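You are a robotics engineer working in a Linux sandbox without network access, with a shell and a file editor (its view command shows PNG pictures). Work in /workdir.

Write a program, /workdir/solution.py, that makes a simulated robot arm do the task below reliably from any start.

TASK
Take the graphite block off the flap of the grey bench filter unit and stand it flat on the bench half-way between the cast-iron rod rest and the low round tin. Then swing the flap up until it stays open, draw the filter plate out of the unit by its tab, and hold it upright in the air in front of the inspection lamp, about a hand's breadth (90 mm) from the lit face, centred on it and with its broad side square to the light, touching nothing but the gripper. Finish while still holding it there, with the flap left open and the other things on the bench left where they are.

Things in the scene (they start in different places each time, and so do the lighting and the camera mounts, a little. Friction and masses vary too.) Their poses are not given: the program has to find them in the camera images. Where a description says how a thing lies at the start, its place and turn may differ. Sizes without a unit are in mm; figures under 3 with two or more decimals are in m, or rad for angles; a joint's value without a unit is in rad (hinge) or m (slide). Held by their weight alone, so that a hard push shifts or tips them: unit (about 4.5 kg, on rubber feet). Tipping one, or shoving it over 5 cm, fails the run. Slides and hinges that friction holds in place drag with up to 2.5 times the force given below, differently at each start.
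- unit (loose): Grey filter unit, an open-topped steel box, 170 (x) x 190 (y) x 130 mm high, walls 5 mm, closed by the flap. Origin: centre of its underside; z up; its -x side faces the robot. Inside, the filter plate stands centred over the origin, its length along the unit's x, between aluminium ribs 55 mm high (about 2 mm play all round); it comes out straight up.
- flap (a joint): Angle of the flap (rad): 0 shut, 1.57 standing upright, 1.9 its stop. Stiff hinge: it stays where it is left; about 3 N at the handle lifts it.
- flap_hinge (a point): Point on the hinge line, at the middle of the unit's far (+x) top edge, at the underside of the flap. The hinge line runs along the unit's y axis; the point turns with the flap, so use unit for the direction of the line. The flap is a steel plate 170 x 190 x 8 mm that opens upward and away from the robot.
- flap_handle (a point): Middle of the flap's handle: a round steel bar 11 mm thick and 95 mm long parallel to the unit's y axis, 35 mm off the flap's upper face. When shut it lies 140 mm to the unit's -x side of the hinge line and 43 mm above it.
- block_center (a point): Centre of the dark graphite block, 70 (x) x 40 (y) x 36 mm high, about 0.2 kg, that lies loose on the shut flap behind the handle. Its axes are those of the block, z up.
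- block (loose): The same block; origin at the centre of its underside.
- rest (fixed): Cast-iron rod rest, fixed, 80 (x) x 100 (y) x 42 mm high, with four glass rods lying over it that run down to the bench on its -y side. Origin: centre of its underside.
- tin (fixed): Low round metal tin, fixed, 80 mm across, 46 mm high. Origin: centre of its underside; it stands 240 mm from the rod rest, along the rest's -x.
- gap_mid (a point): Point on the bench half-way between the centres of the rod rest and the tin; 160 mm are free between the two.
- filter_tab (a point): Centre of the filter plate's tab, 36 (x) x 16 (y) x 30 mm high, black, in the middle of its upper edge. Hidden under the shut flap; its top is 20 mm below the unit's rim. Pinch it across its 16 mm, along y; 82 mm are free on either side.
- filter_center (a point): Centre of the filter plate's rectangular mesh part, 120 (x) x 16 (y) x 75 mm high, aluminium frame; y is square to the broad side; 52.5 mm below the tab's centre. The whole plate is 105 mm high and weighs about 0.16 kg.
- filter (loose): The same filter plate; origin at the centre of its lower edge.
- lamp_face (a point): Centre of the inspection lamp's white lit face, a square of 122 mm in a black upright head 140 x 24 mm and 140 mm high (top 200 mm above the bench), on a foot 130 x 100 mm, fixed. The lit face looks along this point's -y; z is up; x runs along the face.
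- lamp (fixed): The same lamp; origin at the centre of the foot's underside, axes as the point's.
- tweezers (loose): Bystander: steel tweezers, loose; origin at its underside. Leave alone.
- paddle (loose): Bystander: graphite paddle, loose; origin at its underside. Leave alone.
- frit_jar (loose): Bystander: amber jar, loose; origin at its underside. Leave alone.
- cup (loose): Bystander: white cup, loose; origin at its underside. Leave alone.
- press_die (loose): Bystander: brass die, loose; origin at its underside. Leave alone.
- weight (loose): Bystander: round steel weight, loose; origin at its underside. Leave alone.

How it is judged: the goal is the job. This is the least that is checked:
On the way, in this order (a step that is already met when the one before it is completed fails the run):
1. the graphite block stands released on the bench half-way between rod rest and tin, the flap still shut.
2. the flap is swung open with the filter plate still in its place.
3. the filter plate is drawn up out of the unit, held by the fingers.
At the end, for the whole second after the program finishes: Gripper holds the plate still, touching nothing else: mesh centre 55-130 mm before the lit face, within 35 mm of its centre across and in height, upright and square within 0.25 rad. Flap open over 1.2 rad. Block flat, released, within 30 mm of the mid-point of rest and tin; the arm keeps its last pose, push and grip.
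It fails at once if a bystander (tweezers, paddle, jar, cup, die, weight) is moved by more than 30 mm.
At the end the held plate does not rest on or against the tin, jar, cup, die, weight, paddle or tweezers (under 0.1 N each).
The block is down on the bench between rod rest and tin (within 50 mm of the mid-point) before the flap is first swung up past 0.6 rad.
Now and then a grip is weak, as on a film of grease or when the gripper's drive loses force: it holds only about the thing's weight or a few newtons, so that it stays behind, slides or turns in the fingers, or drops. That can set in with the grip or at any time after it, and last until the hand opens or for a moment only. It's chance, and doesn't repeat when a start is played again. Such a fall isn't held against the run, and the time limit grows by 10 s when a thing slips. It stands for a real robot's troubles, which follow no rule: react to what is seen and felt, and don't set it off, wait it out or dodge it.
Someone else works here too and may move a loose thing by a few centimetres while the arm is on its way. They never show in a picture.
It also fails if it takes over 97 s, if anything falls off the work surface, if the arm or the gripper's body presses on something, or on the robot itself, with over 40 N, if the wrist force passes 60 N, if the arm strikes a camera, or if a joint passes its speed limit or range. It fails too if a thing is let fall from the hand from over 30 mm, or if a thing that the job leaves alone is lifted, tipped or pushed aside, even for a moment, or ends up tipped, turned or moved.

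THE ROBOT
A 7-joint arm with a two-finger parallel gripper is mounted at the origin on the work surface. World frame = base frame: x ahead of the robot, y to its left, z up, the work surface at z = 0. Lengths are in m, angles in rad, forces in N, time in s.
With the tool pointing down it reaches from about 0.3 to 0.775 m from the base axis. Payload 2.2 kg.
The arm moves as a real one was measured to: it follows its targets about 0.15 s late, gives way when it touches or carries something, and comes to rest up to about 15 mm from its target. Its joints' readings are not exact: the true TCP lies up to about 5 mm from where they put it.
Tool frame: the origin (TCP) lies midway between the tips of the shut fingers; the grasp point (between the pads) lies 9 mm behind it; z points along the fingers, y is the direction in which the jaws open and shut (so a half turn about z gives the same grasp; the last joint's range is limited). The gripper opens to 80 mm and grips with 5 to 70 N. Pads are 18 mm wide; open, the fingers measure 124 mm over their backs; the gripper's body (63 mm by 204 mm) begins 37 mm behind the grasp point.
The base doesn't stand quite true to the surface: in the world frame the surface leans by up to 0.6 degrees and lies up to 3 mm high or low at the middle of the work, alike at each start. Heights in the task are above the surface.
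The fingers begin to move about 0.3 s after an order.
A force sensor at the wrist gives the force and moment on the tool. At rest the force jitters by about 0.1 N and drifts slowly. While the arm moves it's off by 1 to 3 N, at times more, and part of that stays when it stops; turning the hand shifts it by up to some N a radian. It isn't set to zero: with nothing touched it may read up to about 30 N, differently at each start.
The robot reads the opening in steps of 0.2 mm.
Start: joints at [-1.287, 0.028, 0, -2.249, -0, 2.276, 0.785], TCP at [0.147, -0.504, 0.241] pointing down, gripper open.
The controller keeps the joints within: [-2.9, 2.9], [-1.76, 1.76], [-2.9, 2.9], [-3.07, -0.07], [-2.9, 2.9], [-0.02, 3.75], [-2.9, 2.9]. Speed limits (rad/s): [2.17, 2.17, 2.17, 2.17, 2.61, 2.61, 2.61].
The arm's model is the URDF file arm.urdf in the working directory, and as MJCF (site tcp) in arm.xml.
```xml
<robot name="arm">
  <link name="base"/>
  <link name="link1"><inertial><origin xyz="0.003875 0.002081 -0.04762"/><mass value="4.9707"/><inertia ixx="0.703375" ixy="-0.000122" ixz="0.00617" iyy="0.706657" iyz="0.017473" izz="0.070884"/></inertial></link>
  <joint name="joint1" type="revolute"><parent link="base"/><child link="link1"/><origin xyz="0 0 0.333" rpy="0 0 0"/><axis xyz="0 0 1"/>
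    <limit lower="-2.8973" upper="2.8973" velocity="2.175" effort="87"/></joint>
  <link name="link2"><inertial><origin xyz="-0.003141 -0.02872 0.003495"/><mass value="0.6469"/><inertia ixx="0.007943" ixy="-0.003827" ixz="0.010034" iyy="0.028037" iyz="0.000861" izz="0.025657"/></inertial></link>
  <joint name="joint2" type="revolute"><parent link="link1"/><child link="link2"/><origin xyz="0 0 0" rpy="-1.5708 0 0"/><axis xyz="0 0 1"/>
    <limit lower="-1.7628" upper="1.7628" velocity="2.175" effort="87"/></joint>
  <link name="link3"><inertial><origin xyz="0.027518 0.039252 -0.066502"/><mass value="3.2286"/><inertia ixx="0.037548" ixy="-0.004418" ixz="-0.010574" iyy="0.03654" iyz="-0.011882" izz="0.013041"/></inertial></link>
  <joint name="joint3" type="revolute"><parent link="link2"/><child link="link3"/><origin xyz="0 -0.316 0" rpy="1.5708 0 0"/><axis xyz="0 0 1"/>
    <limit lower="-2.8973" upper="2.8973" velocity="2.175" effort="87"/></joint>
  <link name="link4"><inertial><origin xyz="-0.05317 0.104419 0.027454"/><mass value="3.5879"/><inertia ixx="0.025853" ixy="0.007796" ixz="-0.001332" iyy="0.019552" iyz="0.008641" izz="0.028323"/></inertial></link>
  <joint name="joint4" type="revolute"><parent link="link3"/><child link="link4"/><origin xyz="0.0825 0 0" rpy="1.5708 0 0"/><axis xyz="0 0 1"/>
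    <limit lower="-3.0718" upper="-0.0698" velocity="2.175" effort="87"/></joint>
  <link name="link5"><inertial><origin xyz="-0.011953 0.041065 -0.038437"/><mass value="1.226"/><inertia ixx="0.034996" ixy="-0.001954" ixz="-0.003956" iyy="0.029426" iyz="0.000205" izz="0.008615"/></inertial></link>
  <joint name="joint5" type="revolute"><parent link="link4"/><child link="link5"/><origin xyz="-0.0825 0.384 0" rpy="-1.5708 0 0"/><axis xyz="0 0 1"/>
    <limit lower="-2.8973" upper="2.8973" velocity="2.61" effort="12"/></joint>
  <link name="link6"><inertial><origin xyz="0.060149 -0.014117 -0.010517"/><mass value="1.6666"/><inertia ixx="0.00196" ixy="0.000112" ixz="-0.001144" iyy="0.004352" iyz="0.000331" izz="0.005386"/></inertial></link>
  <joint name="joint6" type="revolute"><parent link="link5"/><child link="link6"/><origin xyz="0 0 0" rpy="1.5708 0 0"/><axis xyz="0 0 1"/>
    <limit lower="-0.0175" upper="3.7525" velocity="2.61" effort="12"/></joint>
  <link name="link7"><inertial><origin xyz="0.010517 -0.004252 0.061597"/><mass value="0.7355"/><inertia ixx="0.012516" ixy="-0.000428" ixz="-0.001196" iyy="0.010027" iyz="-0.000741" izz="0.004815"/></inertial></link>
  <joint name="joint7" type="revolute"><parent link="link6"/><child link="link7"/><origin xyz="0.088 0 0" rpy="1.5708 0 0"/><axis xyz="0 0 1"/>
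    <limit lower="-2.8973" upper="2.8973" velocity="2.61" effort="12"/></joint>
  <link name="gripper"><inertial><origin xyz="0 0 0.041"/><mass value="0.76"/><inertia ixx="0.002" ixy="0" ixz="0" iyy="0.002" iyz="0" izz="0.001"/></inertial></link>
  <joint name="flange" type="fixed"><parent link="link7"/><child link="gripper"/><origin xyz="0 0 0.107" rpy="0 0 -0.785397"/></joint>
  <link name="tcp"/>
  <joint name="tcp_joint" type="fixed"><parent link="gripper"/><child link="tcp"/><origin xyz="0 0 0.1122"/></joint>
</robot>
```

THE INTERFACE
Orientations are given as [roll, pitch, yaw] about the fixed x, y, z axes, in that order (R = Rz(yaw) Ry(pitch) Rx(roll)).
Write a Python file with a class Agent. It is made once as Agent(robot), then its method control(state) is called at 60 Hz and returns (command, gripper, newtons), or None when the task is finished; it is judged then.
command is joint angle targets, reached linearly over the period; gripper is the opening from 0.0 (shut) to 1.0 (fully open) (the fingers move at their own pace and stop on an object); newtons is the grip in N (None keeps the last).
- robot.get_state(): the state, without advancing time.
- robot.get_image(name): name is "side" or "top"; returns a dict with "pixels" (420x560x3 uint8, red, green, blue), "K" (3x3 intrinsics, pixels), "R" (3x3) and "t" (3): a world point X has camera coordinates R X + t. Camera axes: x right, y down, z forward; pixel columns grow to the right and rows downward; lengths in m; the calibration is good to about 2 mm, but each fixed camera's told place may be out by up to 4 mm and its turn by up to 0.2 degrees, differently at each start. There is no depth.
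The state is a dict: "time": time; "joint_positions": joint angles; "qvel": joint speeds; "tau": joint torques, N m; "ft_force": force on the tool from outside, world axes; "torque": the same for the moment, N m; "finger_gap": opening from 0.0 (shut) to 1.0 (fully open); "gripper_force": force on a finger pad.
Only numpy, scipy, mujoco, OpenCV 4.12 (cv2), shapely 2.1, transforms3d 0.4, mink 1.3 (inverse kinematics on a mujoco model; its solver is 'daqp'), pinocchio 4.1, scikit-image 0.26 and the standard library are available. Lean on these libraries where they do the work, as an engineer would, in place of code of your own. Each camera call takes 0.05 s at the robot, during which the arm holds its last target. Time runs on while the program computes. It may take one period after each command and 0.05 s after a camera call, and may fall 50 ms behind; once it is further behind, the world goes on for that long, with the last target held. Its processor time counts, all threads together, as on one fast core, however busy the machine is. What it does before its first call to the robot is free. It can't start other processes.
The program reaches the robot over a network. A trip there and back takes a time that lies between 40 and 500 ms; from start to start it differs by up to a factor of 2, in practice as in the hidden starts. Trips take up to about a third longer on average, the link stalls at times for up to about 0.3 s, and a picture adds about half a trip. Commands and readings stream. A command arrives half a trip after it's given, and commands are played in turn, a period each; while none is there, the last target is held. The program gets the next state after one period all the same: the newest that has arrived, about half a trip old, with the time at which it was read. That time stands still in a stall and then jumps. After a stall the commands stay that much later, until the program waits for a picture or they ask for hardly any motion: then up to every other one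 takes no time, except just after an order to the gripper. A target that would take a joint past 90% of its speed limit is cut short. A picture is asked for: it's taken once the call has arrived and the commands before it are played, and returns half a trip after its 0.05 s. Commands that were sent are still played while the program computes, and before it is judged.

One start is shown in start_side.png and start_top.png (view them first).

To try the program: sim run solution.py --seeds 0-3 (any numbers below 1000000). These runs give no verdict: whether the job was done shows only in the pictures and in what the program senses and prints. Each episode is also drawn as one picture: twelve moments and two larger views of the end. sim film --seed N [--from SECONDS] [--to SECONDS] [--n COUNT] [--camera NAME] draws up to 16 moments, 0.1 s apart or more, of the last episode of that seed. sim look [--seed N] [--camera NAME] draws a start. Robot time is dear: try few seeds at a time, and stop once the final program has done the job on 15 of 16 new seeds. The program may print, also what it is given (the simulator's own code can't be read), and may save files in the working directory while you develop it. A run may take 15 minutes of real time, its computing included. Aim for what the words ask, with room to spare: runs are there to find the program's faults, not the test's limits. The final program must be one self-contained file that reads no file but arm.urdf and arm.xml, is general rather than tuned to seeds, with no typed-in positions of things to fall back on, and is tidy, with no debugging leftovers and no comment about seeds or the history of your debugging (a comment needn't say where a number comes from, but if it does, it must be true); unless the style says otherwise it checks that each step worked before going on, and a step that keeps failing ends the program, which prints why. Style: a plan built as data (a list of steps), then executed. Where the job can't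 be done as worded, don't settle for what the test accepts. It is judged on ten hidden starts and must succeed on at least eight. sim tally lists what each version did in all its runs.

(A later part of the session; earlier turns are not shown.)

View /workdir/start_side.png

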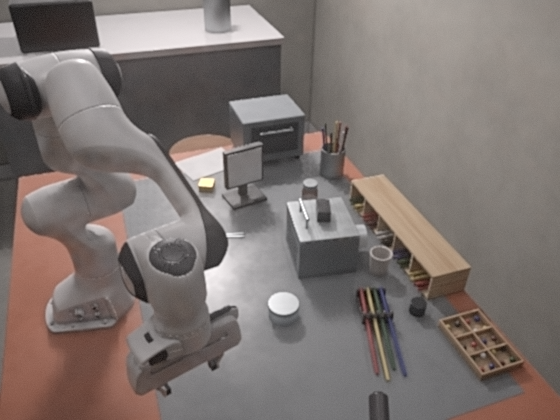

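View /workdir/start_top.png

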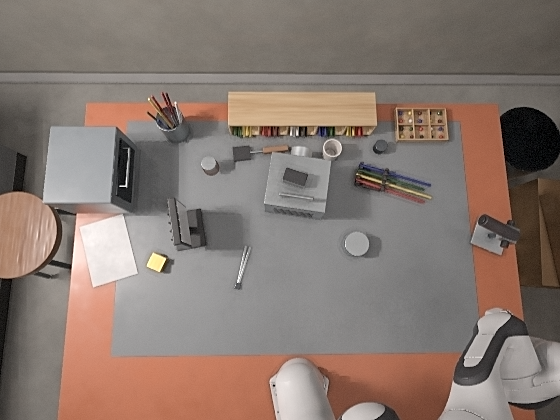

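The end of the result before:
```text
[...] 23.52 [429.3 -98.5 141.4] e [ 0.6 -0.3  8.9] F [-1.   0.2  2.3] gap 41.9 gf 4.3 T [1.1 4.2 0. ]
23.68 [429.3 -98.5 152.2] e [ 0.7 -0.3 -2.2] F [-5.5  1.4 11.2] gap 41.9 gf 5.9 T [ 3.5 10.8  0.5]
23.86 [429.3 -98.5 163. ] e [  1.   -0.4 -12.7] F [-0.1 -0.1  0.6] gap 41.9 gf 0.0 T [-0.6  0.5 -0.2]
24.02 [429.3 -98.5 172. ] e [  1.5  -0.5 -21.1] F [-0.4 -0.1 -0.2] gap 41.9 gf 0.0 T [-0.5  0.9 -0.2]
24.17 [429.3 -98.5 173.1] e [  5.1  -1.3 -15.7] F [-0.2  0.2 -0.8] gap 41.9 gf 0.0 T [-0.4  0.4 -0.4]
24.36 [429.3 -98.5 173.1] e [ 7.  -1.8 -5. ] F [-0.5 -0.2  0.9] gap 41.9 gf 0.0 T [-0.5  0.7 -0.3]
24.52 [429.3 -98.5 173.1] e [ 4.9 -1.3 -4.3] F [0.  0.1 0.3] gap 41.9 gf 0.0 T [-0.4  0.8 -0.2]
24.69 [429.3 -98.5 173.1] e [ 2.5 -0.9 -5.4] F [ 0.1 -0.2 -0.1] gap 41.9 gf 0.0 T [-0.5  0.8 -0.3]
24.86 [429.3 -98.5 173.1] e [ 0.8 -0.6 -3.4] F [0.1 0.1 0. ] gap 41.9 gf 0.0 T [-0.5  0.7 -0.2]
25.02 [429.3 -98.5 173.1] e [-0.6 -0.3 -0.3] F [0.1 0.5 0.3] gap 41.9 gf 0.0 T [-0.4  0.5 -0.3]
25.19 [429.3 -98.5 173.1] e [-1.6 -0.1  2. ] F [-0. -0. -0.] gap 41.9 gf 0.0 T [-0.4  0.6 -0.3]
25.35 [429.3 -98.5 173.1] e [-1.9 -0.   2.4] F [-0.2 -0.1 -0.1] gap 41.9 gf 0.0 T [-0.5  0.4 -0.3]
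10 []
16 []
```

```bash
cd /workdir; ls -t pics | head -9;  python - <<'E'
import pickle,glob,cv2,numpy as np
F=sorted(glob.glob('data/cap*'))
for i in (10,16):
    im=pickle.load(open(F[i],'rb'))['im'][1][1]['pixels'][:,:,::-1].astype(float)
    print(i,sorted((round(np.abs(cv2.imread(f)-im).mean(),1),f) for f in glob.glob('pics/look_*.png'))[:2])
E
```

```text
look_9.png
look_8.png
look_7.png
look_6.png
look_5.png
look_4.png
look_3.png
look_2.png
t.png
10 [(np.float64(2.2), 'pics/look_3.png'), (np.float64(25.0), 'pics/look_6.png')]
16 [(np.float64(2.1), 'pics/look_6.png'), (np.float64(25.0), 'pics/look_3.png')]
```

```bash
cd /workdir; sim run dev.py --seeds 109,116 | grep -v 'STEP\|False\| q \|grasp' ; (cat dev.py; echo 'FRB=(.1,.6);FRP=(.2,.9);DROPB=0;DROPP=1'; cat drop_tail.py) > devdrop.py; sim run devdrop.py --seeds 12-13 | grep -v 'STEP\|False\| q \|grasp'
```

```text
seed 109: ran (58.57 s, 1.77 s of it while the program computed)
  peaks (forces smoothed over 0.04 s; joint_speed as a share of its limit): {'wrist_N': 14.63, 'joint_speed': 0.52}
  printed:
    id 7798338031
    0.1 survey [ 0.464  0.115  0.    -0.085] [ 0.489  0.142  0.138 -0.09 ] [ 0.49  -0.426  0.   ] [0.555 0.31  0.    0.167] 0.315
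    5.7 alike 0.969
    17.6 touch bench 0.018
    20.8 placed [-0.001 -0.005  0.     0.115] 0.572
    26.5 height error 0.004
    32.1 swung 1.212 0.155
    40.8 flap 1.860
    40.8 alike 0.920
    46.5 tab force [0.018 0.421 1.176]
    49.7 in hand [0.002 0.    0.006] 0.000 0.511
    49.7 hold Hold(pose=array([0.542, 0.244, 0.146, 0.007]), deviation=array([-0.024,  0.027,  0.016, -0.16 ]), room=np.float64(0.011051387570472682), cost=np.float64(3.8891117274022986))
    56.7 in hand [0.002 0.    0.004] 0.040 0.460
    57.2 final [0.002 0.    0.001] [ 0.224 -0.107  0.233] 58.493
    The unit is in the way, so the plate is 63 mm from the lamp, 29 mm off centre and 0.16 rad off square.
    Done: the filter plate is held in front of the lamp.
seed 116: ran (58.98 s, 2.81 s of it while the program computed)
  peaks (forces smoothed over 0.04 s; joint_speed as a share of its limit): {'wrist_N': 15.35, 'joint_speed': 0.55}
  printed:
    id 7798335667
    0.0 survey [0.538 0.006 0.    0.231] [ 0.573 -0.026  0.138 -1.325] [ 0.573 -0.186  0.   ] [0.621 0.295 0.    0.212] 0.319
    5.0 alike 0.971
    15.7 touch bench 0.015
    17.7 placed [-0.019 -0.031  0.    -0.665] 0.436
    20.1 find block [(array([0.517, 0.087, 0.138, 0.177]), np.float64(0.19630253317019977)), (array([ 0.572, -0.184,  0.   , -0.955]), np.float64(0.4431337291630224))]
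    26.7 height error 0.004
    32.6 swung 1.207 0.155
    41.1 flap 1.620
    41.1 alike 0.869
    46.2 tab force [-0.238 -0.171 -0.536]
    49.3 in hand [-0.006  0.     0.004] 0.000 0.574
    49.3 hold Hold(pose=array([0.641, 0.206, 0.13 , 0.223]), deviation=array([ 0.002, -0.001, -0.   ,  0.01 ]), room=np.float64(0.012968964746896587), cost=np.float64(0.009645714203286913))
    57.2 in hand [-0.002  0.     0.002] 0.000 0.338
    57.6 final [ 0.002  0.001 -0.001] [-0.172  0.059  0.176] 59.961
    The unit is in the way, so the plate is 91 mm from the lamp, 2 mm off centre and 0.01 rad off square.
    Done: the filter plate is held in front of the lamp.
seed 109 drawn, picture: /workdir/pics/film_63_109.png
seed 116 drawn, picture: /workdir/pics/film_63_116.png
2 run
seed 12: ran (78.61 s, 3.26 s of it while the program computed)
  peaks (forces smoothed over 0.04 s; joint_speed as a share of its limit): {'wrist_N': 16.97, 'joint_speed': 0.56}
  printed:
    id 7845458895
    0.0 survey [ 0.508  0.149  0.    -0.161] [0.534 0.16  0.138 0.357] [ 0.504 -0.322  0.   ] [0.553 0.414 0.    0.247] 0.383
    5.5 alike 0.980
    16.4 touch bench 0.018
    19.5 placed [ 0.001 -0.001  0.     0.075] 0.560
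    25.0 height error 0.004
    30.6 swung 1.218 0.154
    39.1 flap 1.860
    39.1 alike 0.888
    45.3 tab force [-0.128 -0.028 -0.482]
    48.5 in hand [-0.008  0.     0.004] 0.040 0.546
    48.5 hold Hold(pose=array([0.575, 0.328, 0.13 , 0.246]), deviation=array([-0.   ,  0.002, -0.   , -0.002]), room=np.float64(0.013005144145108671), cost=np.float64(0.003693803827926081))
    52.5 DEV DROP plate 0.877
    Could not present the plate: it slipped out of the fingers.
    60.4 find plate [0.547 0.322 0.    0.244] 0.296 0.168
    72.5 hold Hold(pose=array([0.575, 0.326, 0.13 , 0.247]), deviation=array([0., 0., 0., 0.]), room=np.float64(0.06008090531648389), cost=np.float64(0.0))
    76.8 in hand [-0.008  0.     0.002] 0.040 0.510
    77.2 final [ 0.002  0.001 -0.002] [-0.18   0.486  0.388] 59.971
    Done: the filter plate is held in front of the lamp.
seed 13: ran (67.76 s, 3.71 s of it while the program computed)
  peaks (forces smoothed over 0.04 s; joint_speed as a share of its limit): {'wrist_N': 15.61, 'joint_speed': 0.56}
  printed:
    id 7845458894
    0.0 survey [ 0.56   0.103  0.    -0.113] [0.579 0.13  0.138 1.505] [ 0.541 -0.268  0.   ] [0.538 0.403 0.    0.033] 0.418
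    5.5 alike 0.994
    16.7 touch bench 0.018
    20.0 placed [-0.011 -0.039  0.     2.719] 0.572
    22.6 find block [(array([0.648, 0.095, 0.138, 1.125]), np.float64(0.19687488449306567)), (array([ 0.546, -0.271,  0.   , -0.372]), np.float64(0.5638947148933597))]
    30.3 height error 0.004
    35.9 swung 1.205 0.155
    44.3 flap 1.860
    44.3 alike 0.937
    49.4 tab force [-0.108  0.142  0.038]
    52.7 in hand [-0.004  0.     0.006] 0.040 0.517
    52.7 hold Hold(pose=array([0.541, 0.313, 0.13 , 0.033]), deviation=array([0., 0., 0., 0.]), room=np.float64(0.09691794623873207), cost=np.float64(0.0))
    56.8 DEV DROP plate 0.854
    58.1 in hand [ 0.003  0.    -0.002] -0.080 0.281
    Could not present the plate: it slipped out of the fingers.
    64.6 find plate [ 0.479  0.238  0.    -0.096] 0.345 0.524
    Giving up, no way to recover: the plate has fallen flat, where its tab can't be pinched.
seed 12 drawn, picture: /workdir/pics/film_65_12.png
seed 13 drawn, picture: /workdir/pics/film_65_13.png
2 run
```

View /workdir/pics/film_63_109.png

View /workdir/pics/film_63_116.png

```bash
cd /workdir; cat solution.py | sed -n '/^# -* arm/,$p'
```

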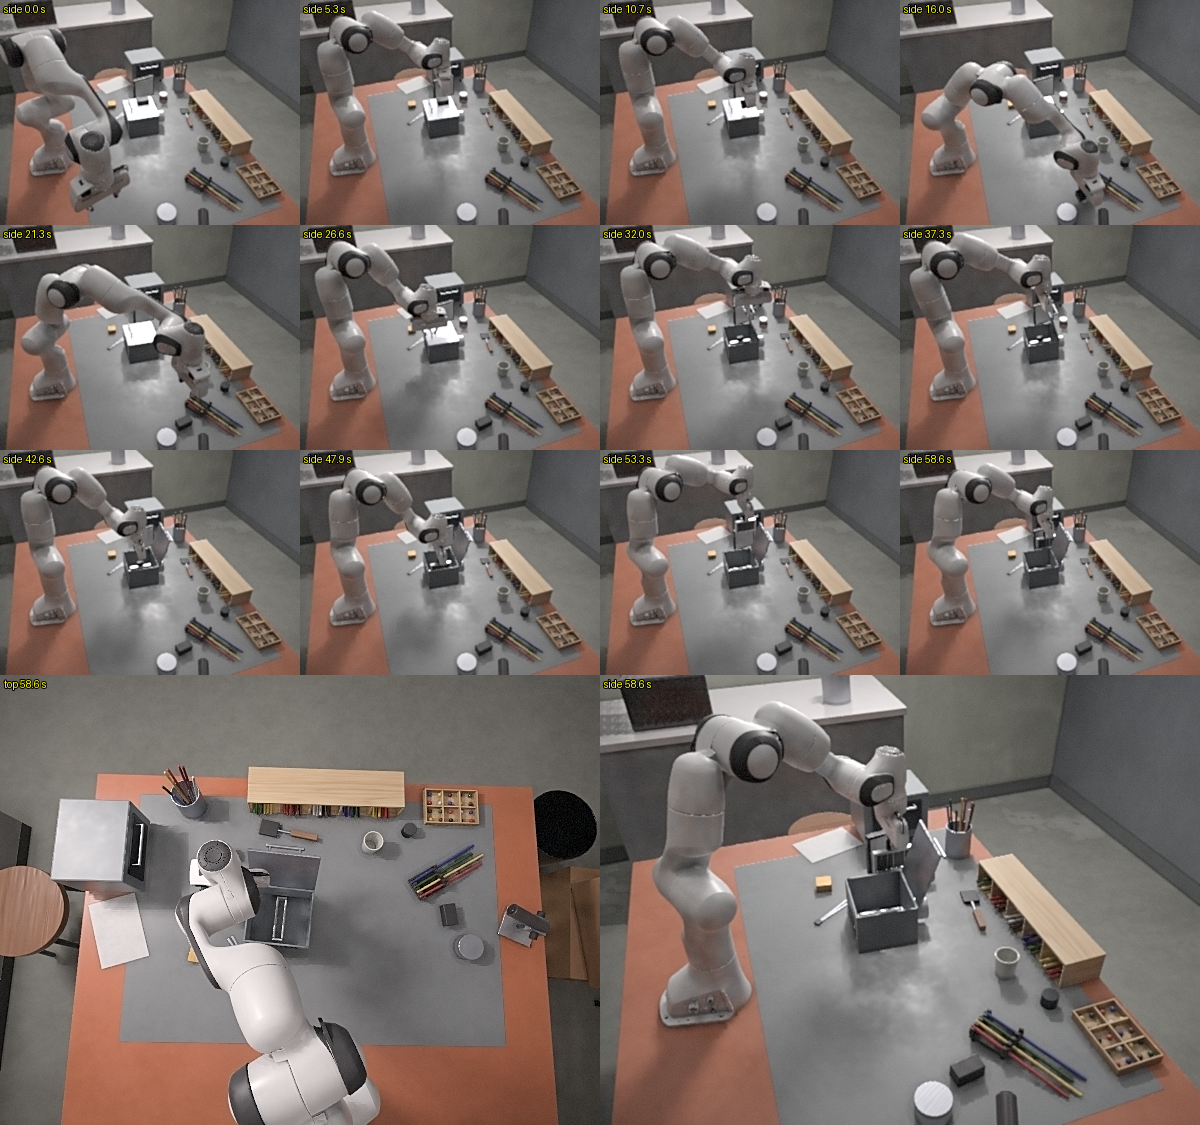

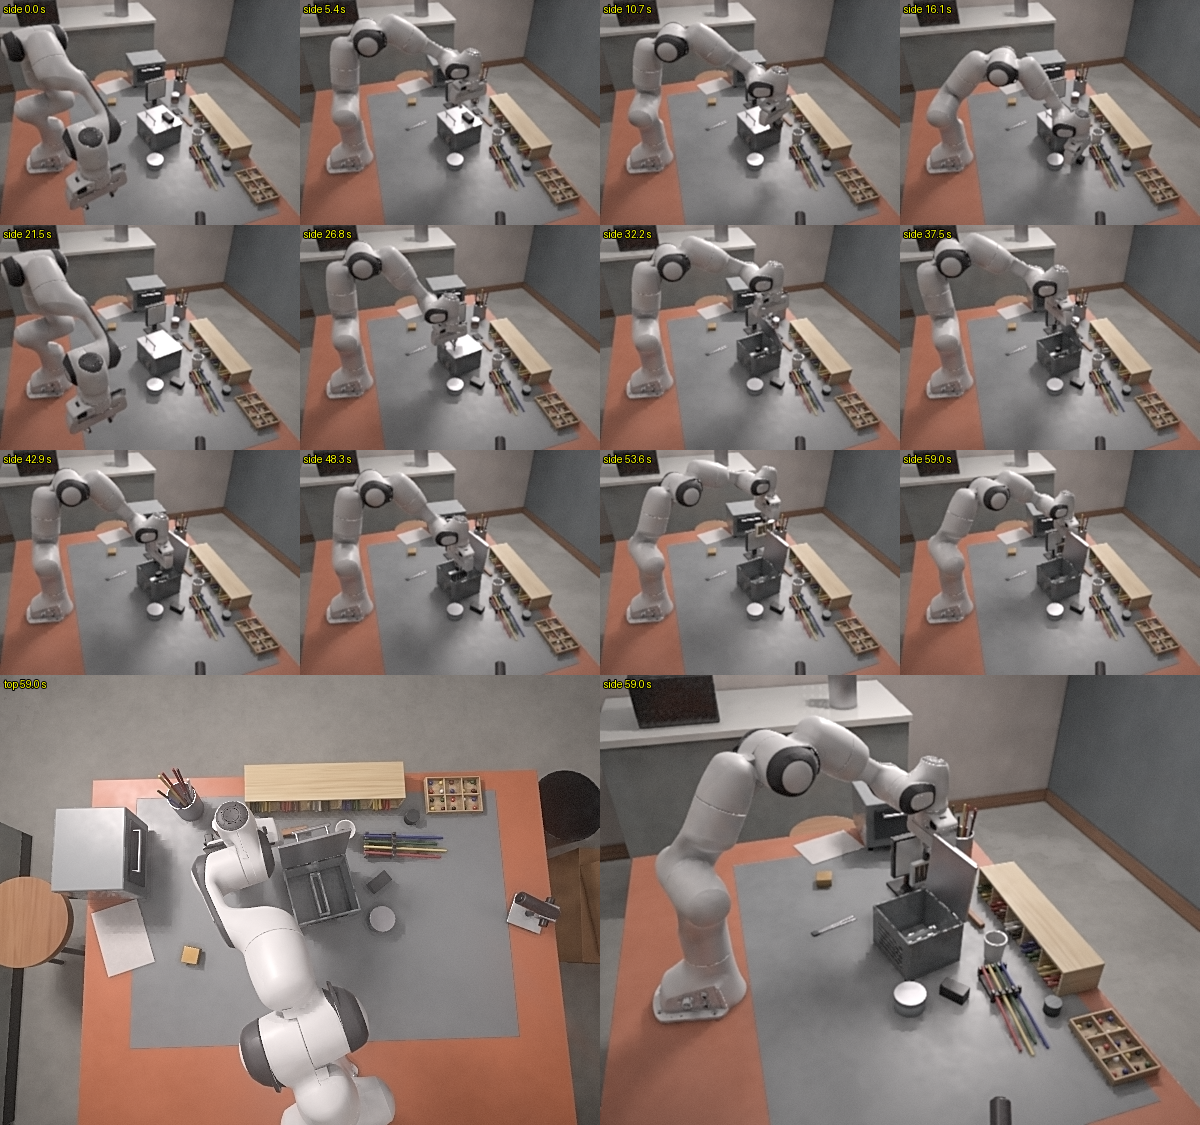

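```text
# ------------------------------------------------------------------------- arm

def hand_frame(yaw, tilt):
    """Tool axes: pointing down, turned by yaw, then tilted about the jaw axis."""
    return rot_z(yaw) @ rot_y(tilt) @ np.diag([1.0, -1.0, -1.0])


def eased(seconds):
    """Progress from 0 to 1, one value per period: steady in the middle, with soft ends."""
    t = (np.arange(max(round(seconds / DT), 1)) + 0.5) * DT
    pace = np.sin(np.pi / 2 * np.minimum(np.minimum(t, t[::-1]) / RAMP, 1)) ** 2
    return np.cumsum(pace) / pace.sum()


class Arm:
    """Moves the grasp point. Motions are generators that yield once per control period.

    A hand pose is (x, y, z, yaw, tilt). The arm stops short of its targets, so a trim
    integrates the remaining error along the axes on which the goal is standing still.
    """

    def __init__(self, state):
        self.model = mujoco.MjModel.from_xml_path("arm.xml")
        self.data = mujoco.MjData(self.model)
        self.ik = mink.Configuration(self.model, state["joint_positions"].copy())
        self.reach_task = mink.FrameTask("tcp", "site", 1.0, 0.4, lm_damping=0.01)
        self.elbow_task = mink.PostureTask(self.model, [0, 0, 0.02, 0, 0, 0, 0])
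        self.elbow_task.set_target(self.ik.q)
        speeds = {f"joint{i + 1}": 1.5 if i < 4 else 2.0 for i in range(7)}
        self.limits = [mink.ConfigurationLimit(self.model, min_distance_from_limits=0.03),
                       mink.VelocityLimit(self.model, speeds)]
        self.forces, self.pad_forces = deque(maxlen=4), deque(maxlen=5)
        self.stale = 0
        self.state = state
        self.sense(state)
        self.goal = np.r_[self.position, np.arctan2(self.frame[1, 0], self.frame[0, 0]), 0.0]
        self.recent_goals = deque([self.goal], maxlen=20)
        self.trim, self.turn_trim, self.trimming = np.zeros(3), np.zeros(3), True
        self.opening, self.newtons = MAX_OPENING, 30.0
        self.held_width, self.gripped_at, self.insist_on_firm = None, None, False
        self.tare()

    def sense(self, state):
        self.stale = self.stale + 1 if state["time"] == self.state["time"] else 0
        self.state = state
        self.forces.append(state["ft_force"])
        self.pad_forces.append(state["gripper_force"])
        self.data.qpos[:] = state["joint_positions"]
        mujoco.mj_kinematics(self.model, self.data)
        self.frame = self.data.site("tcp").xmat.reshape(3, 3).copy()
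        self.position = self.data.site("tcp").xpos - PAD_BEHIND_TCP * self.frame[:, 2]
        self.gap = state["finger_gap"] * MAX_OPENING

    def command(self):
        frame = hand_frame(*self.goal[3:])
        self._update_trim(frame)
        frame = Rotation.from_rotvec(self.turn_trim).as_matrix() @ frame
        tcp = self.goal[:3] + self.trim + PAD_BEHIND_TCP * frame[:, 2]
        self.reach_task.set_target(mink.SE3.from_rotation_and_translation(mink.SO3.from_matrix(frame), tcp))
        velocity = mink.solve_ik(self.ik, [self.reach_task, self.elbow_task], DT, "daqp", 1e-5, limits=self.limits)
        self.ik.integrate_inplace(velocity, DT)
        return self.ik.q, self.opening / MAX_OPENING, self.newtons

    def _update_trim(self, frame):
        self.recent_goals.append(self.goal.copy())
        if not self.trimming or self.stale:
            return
        travel = np.ptp(self.recent_goals, axis=0)
        error = np.clip(self.goal[:3] - self.position, -0.005, 0.005)
        self.trim += 3.0 * DT * error * (travel[:3] < 0.001) * (np.abs(error) > 0.0005)
        self.trim = np.clip(self.trim * np.where(travel[:3] > 0.01, 0.97, 1.0), -0.015, 0.015)
        if travel[3:].max() < 0.005:
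            turn = Rotation.from_matrix(frame @ self.frame.T).as_rotvec()
            self.turn_trim += 2.0 * DT * np.clip(turn, -0.02, 0.02) * (np.abs(turn) > 0.004)
            self.turn_trim = np.clip(self.turn_trim, -0.05, 0.05)
        else:
            self.turn_trim *= 0.97

    def tare(self):
        self.force_zero = np.mean(self.forces, 0)

    @property
    def force(self):
        return np.mean(self.forces, 0) - self.force_zero

    def outlines(self):
        """Point clouds whose hulls cover the arm's parts, for masking them in pictures."""
        def in_hand(size, centre):
            return box_corners(size, self.position + self.frame @ centre, self.frame)

        parts = [in_hand([HAND_BODY[0] + 0.008, HAND_BODY[1] + 0.008, 0.085], [0, 0, -0.075])]
        for side in (-1, 1):
            parts.append(in_hand([0.026, 0.026, 0.056], [0, side * (self.gap / 2 + 0.010), -0.016]))
        ball = np.array([p / np.linalg.norm(p) for p in product((-1.0, 0.0, 1.0), repeat=3) if any(p)])
        joints = [self.data.body(name).xpos for name in ("link2", "link3", "link4", "link5", "link7", "gripper")]
        for a, b, radius in zip(joints, joints[1:], (0.09, 0.09, 0.095, 0.075, 0.058)):
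            parts.append(np.r_[a + radius * ball, b + radius * ball])
        return parts

    def nearest_yaw(self, yaw, position):
        """Of the yaws that give the same grasp, the nearest that the last joint can reach."""
        middle = np.arctan2(position[1], position[0]) + np.pi / 4
        options = [y for y in yaw + np.pi * np.arange(-3, 4) if abs(y - middle) < 2.4]
        return min(options, key=lambda y: abs(y - self.goal[3]))

    def tick(self):
        """Let one period pass, and notice if the fingers lose, or barely hold, what they held."""
        yield
        if self.held_width and self.gap < self.held_width - 0.006:
            self.held_width = None
            raise StepFailed("it slipped out of the fingers")
        if self.held_width and self.insist_on_firm and max(self.pad_forces) < 0.85 * self.newtons:
            raise StepFailed(f"the grip has gone weak ({self.pad_forces[-1]:.0f} N)")

    def wait(self, seconds):
        for _ in range(round(seconds / DT)):
            yield from self.tick()

    def follow(self, path, seconds, force_limit, give=None):
        """Run through path(0..1). `give()` projects on the directions in which to yield to forces."""
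        offset = np.zeros(5)
        for progress in eased(seconds):
            if give is not None:
                push = give() @ self.force
                offset[:3] += 0.003 * DT * (push - np.clip(push, -1.0, 1.0))
            self.goal = path(progress) + offset
            yield from self.tick()
            while self.stale > 3 and force_limit <= GENTLE:  # don't go on blind while the link stalls
                yield from self.tick()
            if np.linalg.norm(self.force) > force_limit:
                self.goal = np.r_[self.position, self.goal[3:]]
                raise StepFailed(f"the hand met {np.linalg.norm(self.force):.0f} N of resistance")

    def move(self, position, yaw=None, tilt=0.0, speed=0.4, force_limit=18.0, give=None):
        start = self.goal.copy()
        change = np.r_[position, start[3] if yaw is None else yaw, tilt] - start
        seconds = RAMP + max(np.linalg.norm(change[:3]) / speed, abs(change[3]) / 1.4, abs(change[4]) / 0.8)
        yield from self.follow(lambda s: start + s * change, seconds, force_limit, give)

    def move_to_height(self, z, **options):
        yield from self.move(np.r_[self.goal[:2], z], tilt=self.goal[4], **options)

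    def settle(self, tolerance=0.0015, patience=1.5):
        for _ in range(round(patience / DT)):
            yield from self.tick()
            still = np.abs(self.state["qvel"]).max() < 0.03 and not self.stale
            if still and np.linalg.norm(self.goal[:3] - self.position) < tolerance:
                return

    def feel_down(self, lowest, newtons=3.0):
        """Sink slowly until something carries the hand; returns that height, or None at `lowest`."""
        self.tare()
        while self.position[2] > lowest and self.goal[2] > lowest - 0.02:
            if not self.stale:
                self.goal[2] -= 0.022 * DT
            yield from self.tick()
            if self.force[2] > newtons:
                self.goal[2] = self.position[2]
                return self.position[2]
        self.goal[2] = self.position[2]
        return None

    def grip(self, width, newtons, slack=0.0035):
        """Close on something that should be `width` across."""
        self.opening, self.newtons, self.trimming = 0.0, newtons, False
        start, gaps = self.gap, deque(maxlen=12)
        for _ in range(round(2.5 / DT)):
            yield
            if not self.stale:
                gaps.append(self.gap)
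            if len(gaps) == gaps.maxlen and np.ptp(gaps) < 0.0005 and self.gap < start - 0.002:
                break
        if abs(self.gap - width) > slack:
            raise StepFailed(f"the fingers closed to {self.gap * 1000:.0f} mm, not {width * 1000:.0f} mm")
        self.held_width, self.gripped_at, self.insist_on_firm = self.gap, self.position, True

    def open(self, width):
        self.held_width, self.opening = None, width
        for _ in range(round(2.0 / DT)):
            yield
            if abs(self.gap - width) < 0.003:
                break
        self.trimming = True


# ------------------------------------------------------------------------- job

Hold = namedtuple("Hold", "pose deviation room cost")


def footprint(size, centre, yaw):
    shape = affinity.rotate(box(-size[0] / 2, -size[1] / 2, size[0] / 2, size[1] / 2), yaw, (0, 0), True)
    return affinity.translate(shape, centre[0], centre[1])


def clearance(shape, obstacle):
    """The distance between two footprints, or a negative measure of their overlap."""
    return shape.distance(obstacle) - np.sqrt(shape.intersection(obstacle).area) / 2


def require(condition, problem):
    if not condition:
        raise StepFailed(problem)


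class Job:
    """What is known about the scene, and the actions and checks that the plan is made of."""

    def __init__(self, robot, arm):
        self.robot, self.arm = robot, arm
        self.lookout = arm.goal.copy()
        self.shifts = [(0.0, 0.0), (0.0, 0.0)]
        self.first_views = self.block_views = None
        self.unit = self.block = self.lamp = self.tin = self.rest = self.gap_mid = None
        self.flap, self.flap_wanted = 0.0, FLAP_WIDE
        self.height_error, self.height_known = 0.0, False
        self.block_in_hand = self.fallen_plate = self.hold = None
        self.plate_offset, self.plate_pitch, self.plate_turn = -UP * GRASP_TO_MESH, 0.0, 0.0

    # Looking and getting clear

    def pictures(self):
        return [self.robot.get_image(name) for name in ("top", "side")]

    def views(self, pictures):
        views = [View(picture, shift) for picture, shift in zip(pictures, self.shifts)]
        for view, outline in product(views, self.arm.outlines()):
            view.hide(outline)
        return views

    def look(self):
        return self.views(self.pictures())

    def on_unit(self, point):
        """Where the arm's own readings put a point given in the unit's frame."""
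        return to_world(self.unit, point) + UP * self.height_error

    def unit_moved(self, views):
        edges = shut_unit_edges() if self.flap == 0 else open_unit_edges(self.flap)
        self.unit, moved = track(views, edges, self.unit)
        return moved

    def hand_over_unit(self):
        return np.linalg.norm(self.arm.position[:2] - self.unit[:2]) < 0.05

    def tall_things(self):
        return footprint(UNIT, self.unit, self.unit[3]) | footprint([0.14, 0.10], self.lamp, self.lamp[3])

    def low_things(self):
        rest_and_rods = footprint([0.085, 0.28], to_world(self.rest, [0, -0.09, 0]), self.rest[3])
        return rest_and_rods | Point(self.tin[:2]).buffer(TIN_RADIUS)

    def survey(self):
        yield from self.arm.settle(0.01)
        self.shifts = [(0.0, 0.0), (0.0, 0.0)]
        pictures = self.pictures()
        views = self.views(pictures)
        from_top, from_side, quality = find_unit(views)
        require(quality > 0.3, "the filter unit is not to be seen")
        self.unit, self.shifts = register(views, from_top, from_side)
        self.first_views = self.block_views = views = self.views(pictures)
        self.block, quality = best_fit(views, block_edges(), flap_grid(self.unit), 0.025, 3)
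        require(quality > 0.25, "the block is not to be seen on the flap")
        self.tin, self.rest, quality = find_tin_and_rest(views)
        require(quality > 0.35, "the tin and the rod rest are not to be seen")
        self.gap_mid = (self.tin[:3] + self.rest[:3]) / 2
        self.lamp, quality = find_lamp(views)
        require(quality > 0.22, "the lamp is not to be seen")

    def back_off(self):
        """Let go and rise clear of everything."""
        arm = self.arm
        yield from arm.open(arm.opening or min(arm.gap + 0.016, MAX_OPENING))
        arm.tare()
        yield from arm.move_to_height(max(arm.goal[2] + 0.06, CRUISE_HEIGHT), speed=0.2, force_limit=35)
        yield from arm.settle(0.01)
        arm.tare()

    def put_back(self):
        """Lower what has only just been lifted to where it was gripped, let go and back off."""
        arm = self.arm
        if arm.held_width:
            arm.held_width = None
            arm.tare()
            yield from arm.move(np.r_[arm.position[:2], arm.gripped_at[2]], speed=0.08, force_limit=20)
            yield from arm.settle(0.004, 0.6)
        yield from self.back_off()

    def fly_over(self, point, yaw):
        """Take the empty hand to above a point, at a height that clears everything on the bench."""
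        arm = self.arm
        height = OVER_FLAP_HEIGHT if self.flap else CRUISE_HEIGHT
        if arm.goal[2] < height - 0.015:
            yield from arm.move_to_height(height)
        yield from arm.move(np.r_[point[:2], height], arm.nearest_yaw(yaw, point))

    def stand_clear(self):
        """Take the arm out of both cameras' way."""
        yield from self.fly_over(self.lookout, self.lookout[3])
        yield from self.arm.settle(0.015)

    # The block

    def block_undisturbed(self):
        alike = likeness(self.look(), self.block_views, body_corners(BLOCK, self.block))
        return alike > 0.7

    def find_block(self):
        """Find the block afresh, on the flap or on the bench."""
        last_place = self.arm.position[:2].copy()
        yield from self.stand_clear()
        self.block_views = views = self.look()
        self.unit_moved(views)
        bench = bench_grid(span(1.5, 0.15), 0.006)
        bench = bench[np.linalg.norm(bench[:, :2] - last_place, axis=1) < 0.35]
        fits = [best_fit(views, block_edges(), flap_grid(self.unit), 0.025, 3),
                find_newcomer(views, self.first_views, block_edges(), bench, 0.025)]
        self.block, quality = max(fits, key=lambda fit: fit[1])
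        require(quality > 0.25, "the block is nowhere to be seen")

    def recover_block(self):
        arm = self.arm
        if arm.held_width and not arm.insist_on_firm:
            yield from self.lower_block()
        yield from self.put_back()
        if not self.block_undisturbed():
< truncated lines 327-460 >
... return offset + np.r_[self.on_unit(flap_point(start + s * (HANDLE_SWING - start), HANDLE)), 0, 0]

        def radius():
            return rot_z(self.unit[3]).T @ (arm.position - offset[:3] - self.on_unit(HINGE))

        def off_arc():
            along = rot_z(self.unit[3]) @ np.cross([0, 1, 0], radius())
            return np.eye(3) - np.outer(along, along) / (along @ along)

        yield from arm.follow(arc, RAMP + 1.8 * (HANDLE_SWING - start), 28, off_arc)
        yield from arm.wait(0.4)
        self.flap = np.arctan2(radius()[2], -radius()[0]) - np.arctan2(HANDLE[2], -HANDLE[0])
        require(self.flap_is_up(), "the flap did not come up")
        arm.goal[:3] = arm.position - arm.trim
        yield from arm.open(0.026)
        yield from arm.move_to_height(self.on_unit(HINGE)[2] + UNIT[0] + 0.04, speed=0.2)

    def push_flap_open(self):
        """Push the flap's inner side, just under its free edge, with the side of the shut fingers."""
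        arm = self.arm

        def fingers_at(angle):
            edge = flap_point(angle, [-UNIT[0], 0, 0])
            return self.on_unit(edge - [0.009 + 0.021 * max(np.tan(angle - np.pi / 2), 0), 0, 0.012])

        # Upright is for when the hand will have to hold the plate behind the flap.
        upright_is_better = self.best_hold(FLAP_UPRIGHT).cost < self.best_hold(FLAP_WIDE).cost - 0.2
        self.flap_wanted = FLAP_UPRIGHT if upright_is_better else FLAP_WIDE
        start, end = min(self.flap, np.pi / 2), self.flap_wanted + 0.06  # the arm stops short under load
        arm.opening = 0.0
        stand_off = rot_z(self.unit[3]) @ [-0.028, 0, 0]
        before = fingers_at(start) + stand_off
        yaw = arm.nearest_yaw(self.unit[3], before)
        yield from arm.move(np.r_[before[:2], max(arm.goal[2], before[2] + 0.03)], yaw)
        yield from arm.settle(0.005, 0.5)
        arm.tare()
        yield from arm.move(before, speed=0.1, force_limit=GENTLE)
        arm.trimming = False
        yield from arm.follow(lambda s: np.r_[fingers_at(start + s * (end - start)) + (1 - s) * stand_off, yaw, 0],
                              1.9, force_limit=14)
        yield from arm.wait(0.4)
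        arm.trimming, arm.opening, self.flap = True, 0.05, self.flap_wanted
        yield from arm.move(self.on_unit(UP * 0.19), speed=0.25)

    def check_flap(self):
        yield from self.arm.settle(0.003)
        views = self.look()
        self.unit_moved(views)
        self.flap = find_flap_angle(views, self.first_views, self.unit)
        require(self.flap_is_open(), "the flap is not open far enough")

    def check_block_has_stayed(self):
        if not self.block_undisturbed():
            yield from self.find_block()
        require(self.block_in_gap(), "it has been moved")

    # The filter plate

    def plate_is_held(self):
        return bool(self.arm.held_width)

    def plate_is_out(self):
        return self.fallen_plate is not None or (self.plate_is_held() and not self.arm.insist_on_firm)

    def grip_tab(self):
        arm = self.arm
        arm.opening = 0.05
        if not self.hand_over_unit():
            yield from self.fly_over(self.unit, self.unit[3])
        for _ in range(TRIES):
            over = self.on_unit(UP * 0.16)
            yield from arm.move(over, arm.nearest_yaw(self.unit[3], over), speed=0.2)
            yield from arm.settle(0.002)
            if not self.unit_moved(self.look()):
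                break
        arm.tare()
        yield from arm.move(self.on_unit(UP * (TAB_TOP - TAB_GRIP_DEPTH)), speed=0.08, force_limit=GENTLE)
        yield from arm.settle()
        arm.tare()
        yield from arm.grip(TAB[1], 60)
        self.plate_offset, self.plate_pitch, self.plate_turn = -UP * GRASP_TO_MESH, 0.0, 0.0

    def draw_plate(self):
        arm = self.arm

        def sideways():
            return np.diag([1.0, 1.0, 0.0])

        yield from arm.move(arm.goal[:3], force_limit=25, give=sideways)
        yield from arm.move_to_height(arm.goal[2] + 0.05, speed=0.06, force_limit=25, give=sideways)
        arm.insist_on_firm, arm.trimming = False, True
        yield from arm.move(self.on_unit(UP * PLATE_CARRY_HEIGHT), speed=0.13)
        yield from arm.settle(0.008, 0.8)
        self.see_plate_in_hand()

    def find_plate(self):
        """Look for the plate standing on the bench; if it isn't there, it is taken to be in the unit."""
        last_place = self.arm.position[:2].copy()
        yield from self.stand_clear()
        views = self.look()
        self.unit_moved(views)
        for view in views:
            view.hide(body_corners(UNIT, self.unit))
        bench = bench_grid(span(1.5, 0.1), 0.005)
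        from_unit = np.abs((bench[:, :3] - self.unit[:3]) @ rot_z(self.unit[3]))
        bench = bench[(np.linalg.norm(bench[:, :2] - last_place, axis=1) < 0.2) & (from_unit > UNIT / 2).any(1)]
        pose, quality = find_newcomer(views, self.first_views, standing_plate_edges(), bench, 0.02)
        _, lying = find_newcomer(views, self.first_views, lying_plate_edges(), bench, 0.02)
        require(lying < max(quality, 0.3), "the plate has fallen flat, where its tab can't be pinched")
        self.fallen_plate = pose if quality > 0.25 else None

    def recover_plate(self):
        """Keep a plate that is out of the unit and still held; else let go, and look for it if it fell."""
        arm = self.arm
        if arm.held_width and not arm.insist_on_firm:
            yield from arm.move_to_height(PLATE_CARRY_HEIGHT, speed=0.1, force_limit=35)
            yield from arm.settle(0.005)
            arm.tare()
            self.unit_moved(self.look())
            return
        fell_outside = not arm.held_width and not self.hand_over_unit()
        yield from self.put_back()
        if fell_outside:
            yield from self.find_plate()

    def pick_up_fallen_plate(self):
        """Take the tab by its ends, which keeps the hand's long side clear of the lamp and the unit."""
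        arm = self.arm
        tab = self.fallen_plate[:3] + UP * (PLATE_HEIGHT - TAB_GRIP_DEPTH + self.height_error)
        arm.opening = 0.064
        yield from self.fly_over(tab, self.fallen_plate[3] + np.pi / 2)
        yield from arm.settle(0.003)
        arm.tare()
        yield from arm.move(tab, speed=0.1, force_limit=GENTLE)
        yield from arm.settle()
        yield from arm.grip(TAB[0], 60)
        self.plate_offset, self.plate_pitch, self.plate_turn = -UP * GRASP_TO_MESH, 0.0, np.pi / 2
        arm.trimming = True
        yield from arm.move_to_height(tab[2] + 0.025, speed=0.05)
        arm.insist_on_firm = False
        yield from arm.move_to_height(PLATE_CARRY_HEIGHT, speed=0.13)

    def see_plate_in_hand(self):
        """Measure how the plate sits in the fingers; says if that has changed by more than the noise."""
        arm = self.arm
        side = View(self.robot.get_image("side"), self.shifts[1])
        for outline in arm.outlines():
            side.hide(outline)
        if not self.hand_over_unit():
            side.hide(body_corners(UNIT, self.unit))
        offset, pitch, quality = find_held_plate(side, arm.position - UP * self.height_error,
                                                 arm.goal[3] - self.plate_turn, arm.goal[4])
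        if self.plate_turn:
            pitch = 0.0  # held by the tab's ends, it can't pitch
        shifted = abs(pitch - self.plate_pitch) > 0.1 or np.linalg.norm(offset - self.plate_offset) > 0.015
        if quality > 0.3 and shifted:
            self.plate_offset, self.plate_pitch = offset, pitch
            return True
        return False

    def flap_footprint(self, angle, height):
        """The part of the open flap that is higher than `height`, with its handle."""
        lowest = min((height - HINGE[2]) / np.sin(angle), UNIT[0])
        xs = [flap_point(angle, [-up, 0, out])[0] for up, out in product((lowest, UNIT[0]), (0, FLAP_THICKNESS))]
        plate = footprint([np.ptp(xs), UNIT[1]], to_world(self.unit, [np.mean(xs), 0, 0]), self.unit[3])
        posts = to_world(self.unit, flap_point(angle, HANDLE * [1, 1, 0.6]))
        return plate | footprint([0.046, HANDLE_BAR[1]], posts, self.unit[3])

    def best_hold(self, flap_angle):
        """The pose nearest to the asked one that keeps the plate off the unit and the hand off the flap."""
        walls = footprint(UNIT, self.unit, self.unit[3])

        def pose_and_rooms(shares):
            across, closer, higher, turn = shares * LEEWAY
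            centre = to_world(self.lamp, [across, closer - LAMP_DISTANCE, LAMP_FACE_HEIGHT + higher])
            yaw = self.lamp[3] + turn
            flap = self.flap_footprint(flap_angle, centre[2] + GRASP_TO_MESH + BODY_BEHIND_GRASP)
            return np.r_[centre, yaw], np.array([clearance(footprint(MESH, centre, yaw), walls),
                                                 clearance(footprint(HAND_BODY, centre, yaw + self.plate_turn), flap)])

        def cost(shares):
            lack = np.maximum(ROOM - pose_and_rooms(shares)[1], 0) / ROOM
            return shares @ shares + 12 * lack @ lack

        shares = np.zeros(4)
        if cost(shares) > 0:
            fits = [minimize(cost, [side, 0.5, 0, 0], method="SLSQP", bounds=[(-1, 1)] * 4, tol=1e-3)
                    for side in (-0.8, 0.0, 0.8)]
            shares = min(fits, key=lambda fit: fit.fun).x
        pose, rooms = pose_and_rooms(shares)
        return Hold(pose, shares * LEEWAY, rooms.min(), cost(shares))

    def hold_target(self):
        """Grasp point, yaw and tilt that put the plate, as it sits in the fingers, at the hold pose."""
        pose = self.hold.pose
        yaw, tilt = self.arm.nearest_yaw(pose[3] + self.plate_turn, pose), -self.plate_pitch
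        offset = rot_z(yaw - self.plate_turn) @ rot_y(tilt) @ self.plate_offset
        return pose[:3] - offset + UP * self.height_error, yaw, tilt

    def carry_plate(self):
        """Go straight to above the hold pose or, if flap or lamp are in the way, higher and round the flap."""
        arm = self.arm
        self.hold = self.best_hold(self.flap)
        require(self.hold.room > 0.003, "there is no room for plate and hand between the unit and the lamp")
        target, yaw, tilt = self.hold_target()

        def swept(size, turn):
            return (footprint(size, arm.goal, arm.goal[3] - turn) | footprint(size, target, yaw - turn)).convex_hull

        in_the_way = self.flap_footprint(self.flap, UNIT[2] + 0.03) | footprint(LAMP_HEAD, self.lamp, self.lamp[3])
        if min(swept(MESH, self.plate_turn).distance(in_the_way),
               swept(HAND_BODY, 0).distance(self.flap_footprint(self.flap, 0.28))) < 0.015:
            over_lamp = LAMP_FACE_HEIGHT + LAMP_HEAD[2] / 2 + 0.02 + PLATE_HEIGHT - TAB_GRIP_DEPTH
            sideways = (rot_z(-self.unit[3]) @ (target - self.unit[:3]))[1]
            yield from arm.move_to_height(over_lamp, speed=0.2)
            yield from arm.move(self.on_unit([0, sideways, over_lamp]), yaw, tilt, speed=0.2)
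        yield from arm.move(np.r_[target[:2], arm.goal[2]], yaw, tilt, speed=0.2)
        yield from arm.settle(0.003, 1.0)

    def present_plate(self):
        arm = self.arm
        for _ in range(TRIES):
            arm.tare()
            yield from arm.move(*self.hold_target(), speed=0.08, force_limit=GENTLE)
            yield from arm.settle(0.002)
            if not self.see_plate_in_hand():
                break
        yield from arm.wait(0.2)
        require(np.linalg.norm(arm.position - self.hold_target()[0]) < 0.008, "the plate is not where it should be")
        require(np.linalg.norm(arm.force) < 3.0, "the plate touches something")
        if self.hold.deviation.any():
            across, closer, higher, turn = self.hold.deviation
            print(f"The unit is in the way, so the plate is {(LAMP_DISTANCE - closer) * 1000:.0f} mm from the lamp, "
                  f"{np.hypot(across, higher) * 1000:.0f} mm off centre and {abs(turn):.2f} rad off square.")


# ------------------------------------------------------------------------ plan

# A step is left out if `skip` holds. If it fails, `recover` is run and the plan goes on
# from the step named `resume` (by default the same one).
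Step = namedtuple("Step", "name action recover resume skip", defaults=(None, None, None))

PLAN = [
    Step("survey the bench", Job.survey),
    Step("grip the block", Job.grip_block, Job.recover_block),
    Step("carry the block", Job.carry_block, Job.recover_block, "grip the block"),
    Step("set the block down", Job.lower_block, Job.recover_block, "grip the block"),
    Step("confirm that the block is down", Job.check_block, None, "grip the block"),
    Step("grip the handle", Job.grip_handle, Job.find_flap, skip=Job.flap_is_up),
    Step("swing the flap up", Job.swing_flap, Job.find_flap, "grip the handle", skip=Job.flap_is_up),
    Step("push the flap open", Job.push_flap_open, Job.find_flap, "grip the handle", skip=Job.flap_is_open),
    Step("confirm that the flap is open", Job.check_flap, Job.find_flap, "grip the handle"),
    Step("confirm that the block has stayed", Job.check_block_has_stayed, None, "grip the block"),
    Step("grip the tab", Job.grip_tab, Job.back_off, skip=Job.plate_is_out),
    Step("draw the plate", Job.draw_plate, Job.recover_plate, "grip the tab", skip=Job.plate_is_out),
    Step("pick up the fallen plate", Job.pick_up_fallen_plate, Job.recover_plate, "grip the tab",
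         skip=Job.plate_is_held),
    Step("carry the plate", Job.carry_plate, Job.recover_plate, "grip the tab"),
    Step("present the plate", Job.present_plate, Job.recover_plate, "grip the tab"),
]


class Agent:
    def __init__(self, robot):
        self.arm = Arm(robot.get_state())
        self.job = Job(robot, self.arm)
        self.routine = self.execute(PLAN)

    def execute(self, plan):
        names, failures, index = [step.name for step in plan], [0] * len(plan), 0
        while index < len(plan):
            step = plan[index]
            try:
                if not (step.skip and step.skip(self.job)):
                    yield from step.action(self.job)
                index += 1
                continue
            except StepFailed as problem:
                failures[index] += 1
                print(f"Could not {step.name}: {problem}.")
            if failures[index] >= TRIES:
                print(f"Giving up after {TRIES} tries.")
                return
            try:
                if step.recover:
                    yield from step.recover(self.job)
            except StepFailed as problem:
                print(f"Giving up, no way to recover: {problem}.")
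                return
            index = names.index(step.resume or step.name)
        print("Done: the filter plate is held in front of the lamp.")

    def control(self, state):
        self.arm.sense(state)
        try:
            next(self.routine)
        except StopIteration:
            return None
        return self.arm.command()
```

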